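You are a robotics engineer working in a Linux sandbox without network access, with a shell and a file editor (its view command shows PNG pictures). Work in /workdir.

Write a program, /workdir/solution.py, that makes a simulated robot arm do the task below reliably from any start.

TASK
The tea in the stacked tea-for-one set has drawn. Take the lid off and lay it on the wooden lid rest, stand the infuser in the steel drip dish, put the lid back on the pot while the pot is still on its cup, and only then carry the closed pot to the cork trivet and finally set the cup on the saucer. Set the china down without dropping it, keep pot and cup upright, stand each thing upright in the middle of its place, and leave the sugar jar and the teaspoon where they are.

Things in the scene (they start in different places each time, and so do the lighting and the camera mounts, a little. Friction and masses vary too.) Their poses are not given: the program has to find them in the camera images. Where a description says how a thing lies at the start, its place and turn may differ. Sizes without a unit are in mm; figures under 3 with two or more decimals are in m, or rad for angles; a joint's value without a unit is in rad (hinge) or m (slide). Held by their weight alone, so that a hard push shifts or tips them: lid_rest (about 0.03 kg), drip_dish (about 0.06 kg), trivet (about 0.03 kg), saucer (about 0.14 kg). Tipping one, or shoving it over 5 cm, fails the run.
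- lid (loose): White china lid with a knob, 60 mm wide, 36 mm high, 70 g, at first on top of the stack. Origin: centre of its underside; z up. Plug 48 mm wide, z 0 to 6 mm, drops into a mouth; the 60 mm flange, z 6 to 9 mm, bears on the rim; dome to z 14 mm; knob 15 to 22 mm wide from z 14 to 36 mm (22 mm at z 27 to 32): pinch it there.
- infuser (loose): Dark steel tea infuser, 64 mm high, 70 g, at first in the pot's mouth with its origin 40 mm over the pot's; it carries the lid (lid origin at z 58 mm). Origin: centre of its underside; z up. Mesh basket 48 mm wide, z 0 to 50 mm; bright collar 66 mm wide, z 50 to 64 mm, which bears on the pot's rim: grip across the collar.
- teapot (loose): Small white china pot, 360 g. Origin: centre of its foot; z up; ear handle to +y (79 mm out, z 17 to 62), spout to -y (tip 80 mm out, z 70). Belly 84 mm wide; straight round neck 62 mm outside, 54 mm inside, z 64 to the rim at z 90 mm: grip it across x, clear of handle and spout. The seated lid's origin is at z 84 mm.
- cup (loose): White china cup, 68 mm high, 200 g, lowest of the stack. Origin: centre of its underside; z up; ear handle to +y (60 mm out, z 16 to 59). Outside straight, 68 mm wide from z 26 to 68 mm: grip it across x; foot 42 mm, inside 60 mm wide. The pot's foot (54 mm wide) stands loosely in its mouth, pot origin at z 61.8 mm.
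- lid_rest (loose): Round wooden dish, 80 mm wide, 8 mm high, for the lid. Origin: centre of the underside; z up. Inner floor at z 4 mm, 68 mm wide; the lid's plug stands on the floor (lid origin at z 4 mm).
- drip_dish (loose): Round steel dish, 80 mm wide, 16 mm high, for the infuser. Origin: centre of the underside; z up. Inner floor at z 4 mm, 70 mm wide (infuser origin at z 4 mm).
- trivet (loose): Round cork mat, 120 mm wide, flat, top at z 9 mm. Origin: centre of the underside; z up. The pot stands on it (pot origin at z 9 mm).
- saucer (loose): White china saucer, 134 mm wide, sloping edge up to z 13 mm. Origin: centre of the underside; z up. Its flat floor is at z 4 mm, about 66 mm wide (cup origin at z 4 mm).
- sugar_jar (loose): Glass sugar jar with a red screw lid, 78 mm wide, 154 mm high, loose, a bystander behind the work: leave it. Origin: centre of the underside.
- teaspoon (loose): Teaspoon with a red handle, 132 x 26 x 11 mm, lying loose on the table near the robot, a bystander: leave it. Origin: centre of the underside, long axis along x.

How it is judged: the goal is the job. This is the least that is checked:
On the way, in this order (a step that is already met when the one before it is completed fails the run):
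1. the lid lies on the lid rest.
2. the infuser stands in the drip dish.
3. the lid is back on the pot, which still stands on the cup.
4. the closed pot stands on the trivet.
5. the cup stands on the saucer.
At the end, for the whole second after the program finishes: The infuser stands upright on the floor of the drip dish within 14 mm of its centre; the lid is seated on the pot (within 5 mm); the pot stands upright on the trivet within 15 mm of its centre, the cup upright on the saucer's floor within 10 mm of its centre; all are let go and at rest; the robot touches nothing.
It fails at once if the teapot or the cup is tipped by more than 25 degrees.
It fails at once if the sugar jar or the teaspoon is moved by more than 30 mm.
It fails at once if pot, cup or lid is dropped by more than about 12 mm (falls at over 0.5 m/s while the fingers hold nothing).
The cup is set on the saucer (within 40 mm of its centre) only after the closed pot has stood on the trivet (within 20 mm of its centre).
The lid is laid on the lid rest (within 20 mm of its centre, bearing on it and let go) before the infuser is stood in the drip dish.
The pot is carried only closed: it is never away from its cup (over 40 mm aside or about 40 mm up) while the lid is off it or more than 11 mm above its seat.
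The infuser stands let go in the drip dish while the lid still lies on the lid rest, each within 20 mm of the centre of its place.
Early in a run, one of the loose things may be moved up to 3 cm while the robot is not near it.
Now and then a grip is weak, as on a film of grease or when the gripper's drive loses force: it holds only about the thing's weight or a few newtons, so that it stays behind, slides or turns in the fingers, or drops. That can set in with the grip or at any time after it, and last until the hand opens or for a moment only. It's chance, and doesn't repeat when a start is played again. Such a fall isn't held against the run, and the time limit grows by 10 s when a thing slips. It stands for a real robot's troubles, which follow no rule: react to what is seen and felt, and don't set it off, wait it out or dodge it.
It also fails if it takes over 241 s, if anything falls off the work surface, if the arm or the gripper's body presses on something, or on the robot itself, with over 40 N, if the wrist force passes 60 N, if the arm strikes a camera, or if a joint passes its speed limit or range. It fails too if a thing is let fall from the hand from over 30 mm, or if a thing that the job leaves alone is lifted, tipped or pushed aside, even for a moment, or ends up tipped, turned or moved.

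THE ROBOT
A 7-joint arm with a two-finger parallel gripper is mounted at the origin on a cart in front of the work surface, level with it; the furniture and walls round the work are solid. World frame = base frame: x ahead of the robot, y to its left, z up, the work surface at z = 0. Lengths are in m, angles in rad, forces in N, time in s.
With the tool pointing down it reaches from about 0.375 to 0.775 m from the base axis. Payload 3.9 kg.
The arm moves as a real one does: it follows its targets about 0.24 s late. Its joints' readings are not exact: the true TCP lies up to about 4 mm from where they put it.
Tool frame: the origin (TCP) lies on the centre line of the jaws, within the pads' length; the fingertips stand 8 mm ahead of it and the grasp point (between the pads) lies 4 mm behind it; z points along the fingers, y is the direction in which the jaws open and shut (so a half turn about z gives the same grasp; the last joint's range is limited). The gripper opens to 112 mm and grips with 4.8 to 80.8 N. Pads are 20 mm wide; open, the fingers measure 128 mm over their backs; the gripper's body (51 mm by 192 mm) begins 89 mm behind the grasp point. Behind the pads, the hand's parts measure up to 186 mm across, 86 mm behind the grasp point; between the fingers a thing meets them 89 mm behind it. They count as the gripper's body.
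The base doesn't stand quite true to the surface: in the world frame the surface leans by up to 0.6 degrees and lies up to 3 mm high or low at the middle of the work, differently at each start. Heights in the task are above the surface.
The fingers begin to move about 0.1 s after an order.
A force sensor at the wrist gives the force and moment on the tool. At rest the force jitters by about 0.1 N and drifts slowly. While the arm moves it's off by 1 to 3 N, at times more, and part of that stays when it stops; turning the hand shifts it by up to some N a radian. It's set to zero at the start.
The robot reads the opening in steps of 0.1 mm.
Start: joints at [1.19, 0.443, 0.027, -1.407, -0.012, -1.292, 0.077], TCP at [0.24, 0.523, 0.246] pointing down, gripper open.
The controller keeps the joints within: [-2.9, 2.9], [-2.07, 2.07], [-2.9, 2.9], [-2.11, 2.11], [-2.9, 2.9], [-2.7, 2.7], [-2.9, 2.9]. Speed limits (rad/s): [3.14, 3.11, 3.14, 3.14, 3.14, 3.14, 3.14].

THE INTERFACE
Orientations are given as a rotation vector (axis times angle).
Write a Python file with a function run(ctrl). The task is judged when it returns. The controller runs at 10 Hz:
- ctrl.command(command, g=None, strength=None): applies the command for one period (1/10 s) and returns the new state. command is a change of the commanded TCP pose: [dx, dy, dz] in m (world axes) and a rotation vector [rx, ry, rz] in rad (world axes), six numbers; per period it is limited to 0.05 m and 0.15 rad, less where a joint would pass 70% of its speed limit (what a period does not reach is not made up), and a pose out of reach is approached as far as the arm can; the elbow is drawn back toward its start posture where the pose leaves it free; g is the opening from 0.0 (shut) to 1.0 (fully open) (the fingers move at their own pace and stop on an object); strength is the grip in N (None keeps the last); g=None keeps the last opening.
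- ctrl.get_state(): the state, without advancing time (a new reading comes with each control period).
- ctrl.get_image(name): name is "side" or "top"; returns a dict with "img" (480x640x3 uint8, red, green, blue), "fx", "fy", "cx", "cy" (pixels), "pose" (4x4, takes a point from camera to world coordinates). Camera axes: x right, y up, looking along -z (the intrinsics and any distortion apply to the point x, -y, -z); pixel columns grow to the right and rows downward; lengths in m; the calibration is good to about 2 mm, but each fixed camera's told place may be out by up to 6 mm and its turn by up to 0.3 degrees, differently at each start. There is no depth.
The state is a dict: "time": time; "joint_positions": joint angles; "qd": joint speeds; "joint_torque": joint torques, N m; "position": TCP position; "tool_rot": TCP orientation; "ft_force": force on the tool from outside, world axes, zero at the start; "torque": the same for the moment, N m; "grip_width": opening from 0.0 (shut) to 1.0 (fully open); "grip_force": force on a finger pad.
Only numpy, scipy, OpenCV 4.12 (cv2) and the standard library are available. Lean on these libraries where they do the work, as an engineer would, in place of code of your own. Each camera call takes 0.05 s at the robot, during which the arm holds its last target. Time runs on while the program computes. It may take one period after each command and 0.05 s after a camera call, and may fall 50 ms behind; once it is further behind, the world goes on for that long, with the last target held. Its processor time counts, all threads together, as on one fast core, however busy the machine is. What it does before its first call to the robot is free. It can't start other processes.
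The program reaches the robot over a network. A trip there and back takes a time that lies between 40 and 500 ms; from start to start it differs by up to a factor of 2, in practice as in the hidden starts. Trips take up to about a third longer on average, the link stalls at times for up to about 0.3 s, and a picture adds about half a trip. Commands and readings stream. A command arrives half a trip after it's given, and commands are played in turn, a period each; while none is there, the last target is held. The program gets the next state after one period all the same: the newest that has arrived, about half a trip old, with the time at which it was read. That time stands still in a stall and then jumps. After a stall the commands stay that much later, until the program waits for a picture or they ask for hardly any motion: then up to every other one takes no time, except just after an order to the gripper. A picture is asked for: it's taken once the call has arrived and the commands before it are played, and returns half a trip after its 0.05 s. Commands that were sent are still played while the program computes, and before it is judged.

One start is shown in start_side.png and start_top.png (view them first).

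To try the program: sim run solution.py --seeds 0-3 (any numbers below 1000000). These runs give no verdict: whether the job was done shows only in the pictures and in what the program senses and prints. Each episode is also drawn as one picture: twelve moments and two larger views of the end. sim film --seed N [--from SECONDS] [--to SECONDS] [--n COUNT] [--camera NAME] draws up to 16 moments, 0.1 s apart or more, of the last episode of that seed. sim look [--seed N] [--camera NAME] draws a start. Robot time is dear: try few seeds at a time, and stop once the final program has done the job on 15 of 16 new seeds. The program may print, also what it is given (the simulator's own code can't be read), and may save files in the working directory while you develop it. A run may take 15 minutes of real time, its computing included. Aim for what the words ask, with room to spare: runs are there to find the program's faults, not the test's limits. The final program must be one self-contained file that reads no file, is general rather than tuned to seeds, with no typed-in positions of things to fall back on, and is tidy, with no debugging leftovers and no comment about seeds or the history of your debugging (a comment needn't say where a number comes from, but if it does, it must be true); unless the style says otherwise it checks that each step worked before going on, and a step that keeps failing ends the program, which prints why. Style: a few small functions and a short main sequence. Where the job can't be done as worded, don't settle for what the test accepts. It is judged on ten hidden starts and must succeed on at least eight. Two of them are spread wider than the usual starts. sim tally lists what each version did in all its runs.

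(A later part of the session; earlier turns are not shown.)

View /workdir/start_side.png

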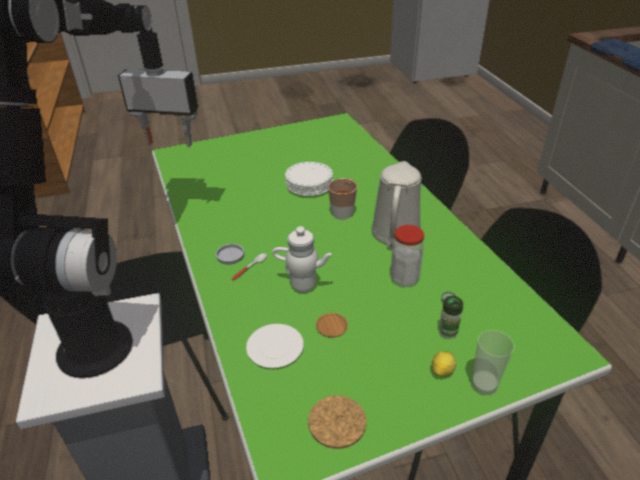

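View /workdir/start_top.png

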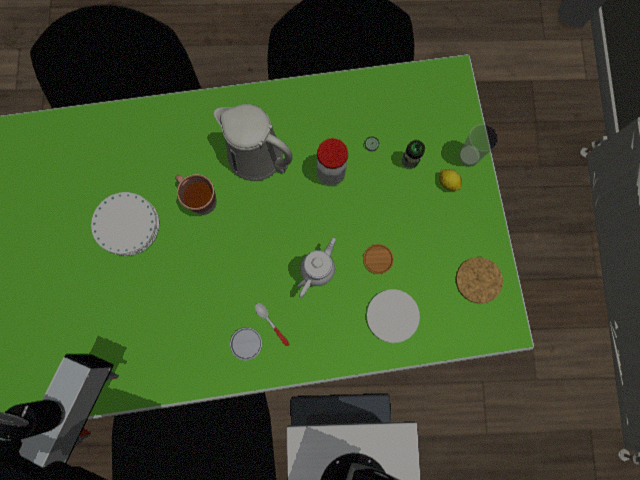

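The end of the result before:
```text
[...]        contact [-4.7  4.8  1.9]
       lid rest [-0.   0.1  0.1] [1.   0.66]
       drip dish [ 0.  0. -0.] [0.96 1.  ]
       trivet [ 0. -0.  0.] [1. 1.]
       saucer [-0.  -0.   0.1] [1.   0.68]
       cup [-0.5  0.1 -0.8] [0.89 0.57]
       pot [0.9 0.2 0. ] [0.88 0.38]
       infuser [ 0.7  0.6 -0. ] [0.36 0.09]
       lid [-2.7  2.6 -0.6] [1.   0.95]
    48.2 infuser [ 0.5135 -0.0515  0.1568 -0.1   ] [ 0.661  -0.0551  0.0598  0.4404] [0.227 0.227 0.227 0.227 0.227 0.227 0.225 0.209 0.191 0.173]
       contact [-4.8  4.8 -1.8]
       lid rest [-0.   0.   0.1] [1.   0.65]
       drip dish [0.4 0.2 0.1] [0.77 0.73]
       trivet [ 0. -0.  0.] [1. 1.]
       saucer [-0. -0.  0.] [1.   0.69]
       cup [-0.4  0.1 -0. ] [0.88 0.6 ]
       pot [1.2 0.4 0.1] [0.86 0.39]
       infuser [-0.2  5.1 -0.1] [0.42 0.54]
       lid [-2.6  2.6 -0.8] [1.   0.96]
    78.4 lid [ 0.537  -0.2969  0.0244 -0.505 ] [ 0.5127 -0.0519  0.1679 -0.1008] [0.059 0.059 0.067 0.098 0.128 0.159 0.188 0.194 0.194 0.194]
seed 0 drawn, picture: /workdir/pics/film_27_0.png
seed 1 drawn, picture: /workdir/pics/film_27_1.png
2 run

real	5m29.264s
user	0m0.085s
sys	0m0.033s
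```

```bash
cd /workdir; cat > plot.py <<'E'
import sys,pickle,numpy as np,cv2
log,ims=pickle.load(open(f'data/run{sys.argv[1]}.pkl','rb'))
t0,t1=(float(a) for a in sys.argv[2:4]) if len(sys.argv)>2 else (0,log[-1]['time'])
p0=log[0]['position'];L=[l for l in log if t0<=l['time']<=t1];t=np.array([l['time'] for l in L])
A=lambda k:np.array([l[k] for l in L])
P=[('pos',A('position')*1e3,None),('err',(A('position')-A('cmd')-p0)*1e3,(-8,8)),('F',A('ft_force'),(-6,10)),('T',A('torque'),(-.4,.4)),('w',A('grip_width')[:,None]*112,(0,112)),('gf',A('grip_force')[:,None],(0,32))]
W,H=1900,230;im=np.full((H*len(P),W,3),255,np.uint8)
for k,(n,Y,lim) in enumerate(P):
  lo,hi=lim or (Y.min(),Y.max())
  for v in np.linspace(lo,hi,9):
    y=int(k*H+H-10-(v-lo)/(hi-lo)*(H-20));cv2.line(im,(0,y),(W,y),(225,)*3);cv2.putText(im,'%.4g'%v,(0,y),0,.4,(0,0,0))
  for v in np.arange(np.ceil(t0),t1,10 if t1-t0>50 else 1):
    x=int((v-t0)/(t1-t0)*W);cv2.line(im,(x,k*H),(x,k*H+H),(225,)*3);cv2.putText(im,'%d'%v,(x,k*H+H-1),0,.4,(0,0,0))
  cv2.putText(im,n,(60,k*H+25),0,.7,(0,0,0))
  for y,c in zip(Y.T,[(0,0,255),(0,160,0),(255,0,0)]):
    cv2.polylines(im,[np.c_[(t-t0)/(t1-t0)*W,k*H+H-10-(np.clip(y,lo,hi)-lo)/(hi-lo)*(H-20)].astype(np.int32)],False,c,1,cv2.LINE_AA)
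cv2.imwrite('p.png',im)
E
cat > dump.py <<'E'
import sys,pickle,numpy as np
np.set_printoptions(suppress=True,linewidth=200)
log,ims=pickle.load(open(f'data/run{sys.argv[1]}.pkl','rb'));p0=log[0]['position']
for l in log:
  if float(sys.argv[2])<=l['time']<=float(sys.argv[3]): print('%.2f'%l['time'],'cz %.1f'%((l['cmd']+p0)[2]*1e3),(l['position']*1e3).round(1),l['ft_force'].round(1),l['torque'].round(2),'w %.1f f %.1f'%(l['grip_width']*112,l['grip_force']),'' if l['g'] is None else 'g=%.1f'%(l['g']*112),l['strength'] or '')
E
python3 plot.py 0; python3 dump.py 1 84 90; python3 dump.py 0 138.5 146
```

View /workdir/p.png

View /workdir/pics/film_27_0.png

```text
84.02 cz 64.4 [ 554.1 -320.6  170.5] [-1.   0.2  1. ] [-0.01 -0.   -0.01] w 50.0 f 0.0  
84.13 cz 64.4 [ 554.  -320.7  145. ] [-0.7  0.2  0.2] [-0.   -0.   -0.01] w 50.0 f 0.0  
84.21 cz 64.4 [ 553.9 -320.6  128.7] [-0.5  0.9  0.6] [-0.   -0.01 -0.01] w 50.0 f 0.0  
84.31 cz 64.4 [ 553.7 -320.5  108.9] [-1.4  0.5 -0.6] [-0. -0. -0.] w 50.0 f 0.0  
84.40 cz 64.4 [ 553.4 -320.3   93.7] [-0.5 -0.4 -0.6] [-0.01 -0.   -0.01] w 50.0 f 0.0  
84.49 cz 64.4 [ 553.1 -320.3   81.8] [-1.   0.8 -0.5] [-0.01 -0.   -0.01] w 50.0 f 0.0  
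84.59 cz 64.4 [ 552.9 -320.5   73.1] [-0.9  0.3 -0. ] [-0.01  0.   -0.01] w 50.0 f 0.0  
84.70 cz 64.4 [ 552.8 -320.7   68.4] [-0.8  0.4  0.1] [ 0.   -0.01 -0.01] w 50.0 f 0.0  
84.83 cz 64.4 [ 552.9 -320.9   66.3] [-0.9  0.4  0.1] [-0.   -0.   -0.02] w 50.0 f 0.0  
84.88 cz 64.4 [ 552.9 -320.9   65.8] [-0.8  0.2  0.4] [-0.01 -0.01 -0.01] w 50.0 f 0.0  
84.98 cz 64.4 [ 552.8 -320.8   65. ] [-0.7  0.2  0.1] [ 0. -0. -0.] w 50.0 f 0.0  
85.13 cz 64.4 [ 552.5 -320.7   63.9] [-0.8  0.2  0.3] [-0. -0. -0.] w 50.0 f 0.0  
85.22 cz 64.4 [ 552.3 -320.6   63.3] [-1.   0.4  0.4] [-0.   -0.01 -0.  ] w 50.0 f 0.0  
85.31 cz 64.4 [ 552.1 -320.5   62.7] [-0.9  0.3  0.3] [-0.01 -0.   -0.  ] w 50.0 f 0.0  
85.41 cz 64.4 [ 552.  -320.4   62.2] [-0.8  0.3  0.2] [-0.  0. -0.] w 50.0 f 0.0  
85.49 cz 64.4 [ 551.8 -320.4   61.7] [-0.8  0.2 -0.1] [-0.01 -0.01 -0.01] w 50.0 f 0.0  
85.59 cz 64.4 [ 552.  -320.5   62.3] [-0.9  0.3  0.2] [-0.   -0.01 -0.  ] w 50.0 f 0.0  
85.72 cz 64.4 [ 552.4 -320.7   63.7] [-1.1  0.3  0.3] [-0.   -0.   -0.02] w 50.0 f 0.0  
85.83 cz 64.4 [ 552.6 -320.8   64.3] [-1.   0.3  0.3] [-0.01 -0.   -0.01] w 50.0 f 0.0  
85.90 cz 64.4 [ 552.6 -320.8   64.6] [-1.   0.3  0.3] [-0.01 -0.   -0.01] w 50.0 f 0.0  
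86.00 cz 64.4 [ 552.7 -320.8   64.7] [-1.   0.3  0.2] [ 0.    0.01 -0.01] w 50.0 f 0.0  
87.42 cz 62.4 [ 552.7 -320.8   64.8] [-1.1  0.2  0.3] [-0.01  0.   -0.01] w 50.0 f 0.0  
87.47 cz 58.4 [ 552.7 -320.8   64.8] [-1.1  0.3  0.2] [-0.01  0.   -0.01] w 50.0 f 0.0  
87.62 cz 52.4 [ 552.7 -320.8   64.8] [-1.   0.3  0.2] [-0.01  0.   -0.01] w 50.0 f 0.0  
87.70 cz 44.4 [ 552.7 -320.8   64.8] [-1.   0.2  0.3] [-0.01  0.   -0.  ] w 50.0 f 0.0  
87.80 cz 36.4 [ 552.8 -320.8   64.7] [-1.   0.3  0.2] [-0.   -0.   -0.01] w 50.0 f 0.0  
87.91 cz 30.4 [ 553.1 -321.    64.3] [-1.1  0.2  0.3] [-0.01  0.01 -0.01] w 50.0 f 0.0  
88.03 cz 26.4 [ 553.7 -321.3   63.3] [-0.9  0.4 -0. ] [ 0.01  0.01 -0.01] w 50.0 f 0.0  
88.12 cz 24.4 [ 554.3 -321.7   61. ] [-0.7  0.1  1. ] [-0.01  0.   -0.01] w 50.0 f 0.0  
88.22 cz 24.4 [ 554.1 -321.5   54.9] [-0.9 -0.1  0.4] [ 0.   -0.   -0.01] w 50.0 f 0.0  
88.33 cz 24.4 [ 553.4 -321.1   45.6] [-0.6  0.3 -0.1] [-0.    0.01 -0.  ] w 50.0 f 0.0  
88.42 cz 24.4 [ 552.9 -320.9   37.8] [-0.7  0.2  0.2] [ 0.   -0.   -0.01] w 50.0 f 0.0  
88.53 cz 24.4 [ 552.7 -320.8   32. ] [-0.7  0.3  0.5] [-0.   -0.01 -0.01] w 50.0 f 0.0  
88.62 cz 24.4 [ 552.6 -320.8   28.2] [-0.8  0.3 -0. ] [ 0.   -0.   -0.01] w 50.0 f 0.0  
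88.72 cz 24.4 [ 552.6 -320.8   26.4] [-0.9  0.5  0.3] [-0.   -0.01 -0.01] w 50.0 f 0.0  
88.82 cz 24.4 [ 552.8 -320.8   25.6] [-0.9  0.2  0.2] [-0.01 -0.01 -0.01] w 50.0 f 0.0  
88.88 cz 24.4 [ 552.8 -320.9   25.4] [-0.8  0.3  0.3] [-0.01  0.   -0.01] w 50.0 f 0.0  
89.03 cz 24.4 [ 552.8 -320.8   25. ] [-1.   0.3  0.3] [-0. -0. -0.] w 50.0 f 0.0  
89.11 cz 24.4 [ 552.8 -320.8   24.9] [-0.9  0.2  0.2] [ 0.01 -0.   -0.01] w 50.0 f 0.0  
89.14 cz 24.4 [ 552.7 -320.8   24.8] [-1.   0.3  0.3] [-0.   -0.   -0.01] w 50.0 f 0.0  
89.24 cz 24.4 [ 552.7 -320.7   24.6] [-1.   0.2  0.3] [-0.    0.   -0.01] w 50.0 f 0.0  
89.39 cz 24.4 [ 552.6 -320.8   24.4] [-0.8  0.3  0.4] [-0.01 -0.   -0.01] w 50.0 f 0.0  
89.47 cz 24.4 [ 552.6 -320.7   24.3] [-0.9  0.3  0.5] [-0.   -0.01 -0.01] w 50.0 f 0.0  
89.62 cz 24.4 [ 552.5 -320.7   24. ] [-0.9  0.2  0.3] [-0.   -0.   -0.01] w 50.0 f 0.0  
89.67 cz 24.4 [ 552.4 -320.6   23.9] [-0.7  0.3  0.4] [ 0.   -0.01 -0.01] w 50.0 f 0.0  
89.77 cz 24.4 [ 552.4 -320.7   23.8] [-0.7  0.2  0.7] [-0.02 -0.03 -0.01] w 50.0 f 0.2  
89.92 cz 24.4 [ 552.4 -320.7   23.7] [-0.7  0.3  1.7] [ 0.02 -0.05 -0.01] w 50.0 f 0.7  
90.00 cz 24.4 [ 552.4 -320.7   23.6] [-0.6  0.3  2.3] [ 0.04 -0.06 -0.01] w 50.0 f 1.0  
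139.28 cz 85.1 [530.9 189.   87.2] [-0.1  0.2  0.1] [0. 0. 0.] w 96.0 f 0.0  
139.33 cz 81.7 [530.9 189.   87.2] [0.1 0.2 0.1] [ 0.  0. -0.] w 96.0 f 0.0  
139.47 cz 76.7 [530.9 189.   87.2] [-0.   0.2  0.2] [-0.    0.   -0.01] w 96.0 f 0.0  
139.61 cz 70.1 [530.9 189.   87.2] [-0.   0.1  0.2] [ 0.01 -0.    0.01] w 96.0 f 0.0  
139.68 cz 63.4 [530.9 189.   87.2] [0.1 0.2 0.2] [ 0.01 -0.   -0.01] w 96.0 f 0.0  
139.74 cz 56.7 [530.9 189.   87.2] [0.  0.3 0.2] [ 0. -0.  0.] w 96.0 f 0.0  
139.87 cz 51.7 [531.4 189.2  87.2] [0.  0.2 0.3] [ 0.02 -0.02  0.  ] w 96.0 f 0.0  
139.97 cz 48.4 [531.4 189.2  86.6] [-0.4  0.2  0.6] [-0.    0.02  0.  ] w 96.0 f 0.0  
140.04 cz 46.7 [531.6 189.3  84.9] [-0.2  0.7  0.3] [0.01 0.01 0.  ] w 96.0 f 0.0  
140.19 cz 46.7 [531.4 189.1  77.8] [-0.8 -0.2  7.8] [-0.27 -0.6   0.02] w 96.0 f 4.7  
140.29 cz 46.7 [537.  189.4  74.8] [ 7.2 -1.5 25.9] [-1.01 -2.98  0.04] w 96.0 f 13.2  
140.38 cz 46.7 [535.4 188.6  69.5] [ 0.  -0.4  1.3] [-0.07 -0.13  0.01] w 96.0 f 0.7  
140.51 cz 46.7 [531.7 187.7  58.6] [ 0.5 -0.1  0. ] [-0.04 -0.15  0.01] w 96.0 f 0.4  
140.59 cz 46.7 [531.3 188.1  54.2] [ 0.2 -0.2  0.8] [-0.13 -0.12 -0.01] w 96.0 f 0.5  
140.68 cz 46.7 [531.2 188.4  51. ] [ 0.5  0.1 -0.1] [-0.02 -0.1   0.  ] w 96.0 f 0.2  
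140.74 cz 46.7 [531.  188.5  49.6] [0.2 0.1 0. ] [-0.02 -0.1  -0.  ] w 96.0 f 0.2  
140.78 cz 46.7 [531.1 188.6  49. ] [ 0.4 -0.1 -0.1] [-0.02 -0.11 -0.  ] w 96.0 f 0.2  
140.88 cz 46.7 [531.1 188.7  48.1] [0.4 0.1 0.2] [-0.02 -0.11  0.  ] w 96.0 f 0.2  
141.04 cz 46.7 [531.1 188.9  47.7] [0.5 0.1 0.3] [-0.03 -0.11  0.  ] w 96.0 f 0.2  
141.08 cz 46.7 [531.1 188.9  47.6] [0.4 0.1 0.3] [-0.03 -0.11  0.01] w 96.0 f 0.2  
141.18 cz 46.7 [531.1 188.9  47.6] [0.4 0.1 0.4] [-0.03 -0.12  0.  ] w 96.0 f 0.2  
141.40 cz 46.7 [531.1 188.9  47.4] [0.4 0.2 0.3] [-0.02 -0.11 -0.  ] w 96.0 f 0.2  
141.50 cz 46.7 [531.  188.9  47.4] [0.5 0.2 0.2] [-0.03 -0.11 -0.  ] w 96.0 f 0.2  
141.57 cz 46.7 [531.1 188.9  47.4] [0.5 0.2 0.2] [-0.03 -0.11 -0.  ] w 96.0 f 0.2  
141.69 cz 46.7 [531.  189.   47.4] [0.5 0.2 0.2] [-0.03 -0.12  0.01] w 96.0 f 0.2  
141.79 cz 46.7 [531.  188.9  47.3] [0.4 0.1 0.3] [-0.03 -0.12 -0.  ] w 96.0 f 0.2  
141.91 cz 46.7 [531.  188.9  47.4] [0.4 0.1 0.3] [-0.03 -0.12  0.01] w 96.0 f 0.2  
141.95 cz 46.7 [531.  189.   47.4] [0.4 0.2 0.3] [-0.03 -0.13  0.  ] w 96.0 f 0.2  
142.02 cz 46.7 [531.  189.   47.4] [0.4 0.2 0.3] [-0.04 -0.12  0.  ] w 96.0 f 0.3  
142.20 cz 46.7 [531.1 189.   47.4] [0.4 0.3 0.2] [-0.03 -0.13  0.  ] w 96.0 f 0.3 g=58.0 
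142.28 cz 46.7 [531.  189.   47.4] [0.3 0.2 0.3] [-0.02 -0.11  0.01] w 96.0 f 0.3  
142.38 cz 46.7 [531.  188.9  47.4] [0.4 0.3 0.5] [-0.02 -0.12  0.  ] w 96.0 f 0.3  
142.49 cz 46.7 [531.  188.9  47.3] [0.4 0.2 0.3] [-0.02 -0.12  0.  ] w 96.0 f 0.3  
142.58 cz 46.7 [531.  189.   47.4] [0.4 0.2 0.4] [-0.03 -0.13 -0.  ] w 96.0 f 0.3  
142.68 cz 46.7 [531.  189.   47.3] [0.7 0.3 0.4] [-0.03 -0.16  0.01] w 95.1 f 0.3  
142.79 cz 46.7 [531.  189.   47.4] [0.3 0.2 0.3] [-0.02 -0.1  -0.  ] w 84.5 f 0.2  
142.90 cz 46.7 [531.  189.   47.3] [0.7 0.  2.9] [-0.09 -0.2   0.  ] w 77.7 f 11.8  
143.00 cz 46.7 [531.  189.   47.3] [0.7 0.  2.9] [-0.06 -0.18  0.01] w 77.7 f 11.8  
143.08 cz 46.7 [531.  189.   47.4] [0.8 0.1 2.9] [-0.06 -0.17  0.  ] w 77.7 f 11.8  
143.16 cz 46.7 [531.  189.   47.4] [0.7 0.1 2.8] [-0.05 -0.18  0.  ] w 77.7 f 11.8  
143.19 cz 46.7 [531.  189.   47.3] [0.7 0.1 2.8] [-0.05 -0.19  0.01] w 77.7 f 11.8 g=76.4 
143.29 cz 46.7 [531.  189.   47.3] [0.7 0.1 2.9] [-0.05 -0.18  0.  ] w 77.7 f 11.8  
143.46 cz 46.7 [531.  189.   47.4] [0.8 0.1 2.9] [-0.05 -0.18  0.  ] w 77.7 f 11.8  
143.56 cz 46.7 [531.  189.   47.3] [0.8 0.  2.9] [-0.05 -0.17  0.01] w 77.7 f 11.8  
143.70 cz 46.7 [531.  189.   47.4] [0.8 0.  2.9] [-0.05 -0.19  0.  ] w 77.7 f 11.8  
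143.80 cz 46.7 [531.  189.   47.3] [0.8 0.1 2.8] [-0.05 -0.18  0.01] w 77.7 f 11.8  
143.90 cz 46.7 [531.  189.   47.4] [0.8 0.1 2.8] [-0.06 -0.18  0.  ] w 77.7 f 11.8  
143.99 cz 46.7 [531.  189.   47.4] [0.8 0.1 2.9] [-0.05 -0.18  0.  ] w 77.7 f 11.8  
144.10 cz 46.7 [531.  189.   47.4] [0.8 0.1 2.8] [-0.05 -0.18  0.  ] w 77.7 f 11.8  
144.20 cz 46.7 [531.  189.   47.4] [0.8 0.1 2.9] [-0.05 -0.19  0.  ] w 77.7 f 11.8  
144.30 cz 46.7 [531.  189.   47.3] [0.8 0.1 2.8] [-0.05 -0.18  0.  ] w 77.7 f 11.8  
144.39 cz 46.7 [531.  189.   47.4] [0.7 0.  2.8] [-0.05 -0.19  0.01] w 77.7 f 11.8  
144.49 cz 46.7 [531.  189.   47.4] [0.7 0.  2.9] [-0.05 -0.18  0.  ] w 77.7 f 11.8  
144.57 cz 46.7 [531.  188.9  47.3] [0.7 0.1 2.9] [-0.05 -0.18  0.  ] w 77.7 f 11.8 g=58.0 
144.69 cz 46.7 [531.  189.   47.4] [0.6 0.  2.9] [-0.05 -0.19  0.01] w 77.7 f 11.8  
144.79 cz 46.7 [531.  189.   47.4] [0.7 0.1 2.9] [-0.05 -0.18  0.  ] w 77.7 f 11.8  
144.91 cz 46.7 [531.  189.   47.4] [0.7 0.1 2.9] [-0.05 -0.18  0.01] w 77.7 f 11.8  
144.97 cz 46.7 [531.  188.9  47.3] [0.7 0.1 2.8] [-0.06 -0.18  0.  ] w 77.7 f 11.8  
145.07 cz 46.7 [531.  188.9  47.4] [0.7 0.1 2.8] [-0.06 -0.18  0.  ] w 77.7 f 11.8  
145.19 cz 48.5 [531.  189.   47.4] [0.8 0.2 2.8] [-0.06 -0.18  0.01] w 77.7 f 11.8  
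145.30 cz 52.0 [531.  189.   47.3] [0.8 0.1 2.9] [-0.06 -0.18  0.  ] w 77.7 f 11.8  
145.40 cz 57.3 [531.  189.   47.4] [0.8 0.1 2.8] [-0.04 -0.17  0.01] w 77.7 f 11.8  
145.51 cz 64.4 [531.  188.9  47.4] [0.7 0.2 2.8] [-0.05 -0.18  0.  ] w 77.7 f 11.8  
145.59 cz 73.3 [531.  189.   47.4] [0.8 0.1 2.9] [-0.05 -0.18  0.  ] w 77.7 f 11.8  
145.69 cz 82.1 [531.  189.   47.4] [0.7 0.1 2.8] [-0.05 -0.18  0.  ] w 77.7 f 11.8  
145.78 cz 90.9 [531.  189.   47.4] [0.7 0.1 2.7] [-0.06 -0.18  0.  ] w 77.7 f 11.8  
145.88 cz 99.8 [530.9 189.   47.4] [1.6 0.6 2.7] [ 0.06 -0.32  0.  ] w 77.7 f 11.7  
145.99 cz 106.8 [527.7 187.7  48.5] [-0.5 -0.6 -0.7] [-0.11  0.03  0.  ] w 74.8 f 11.1
```

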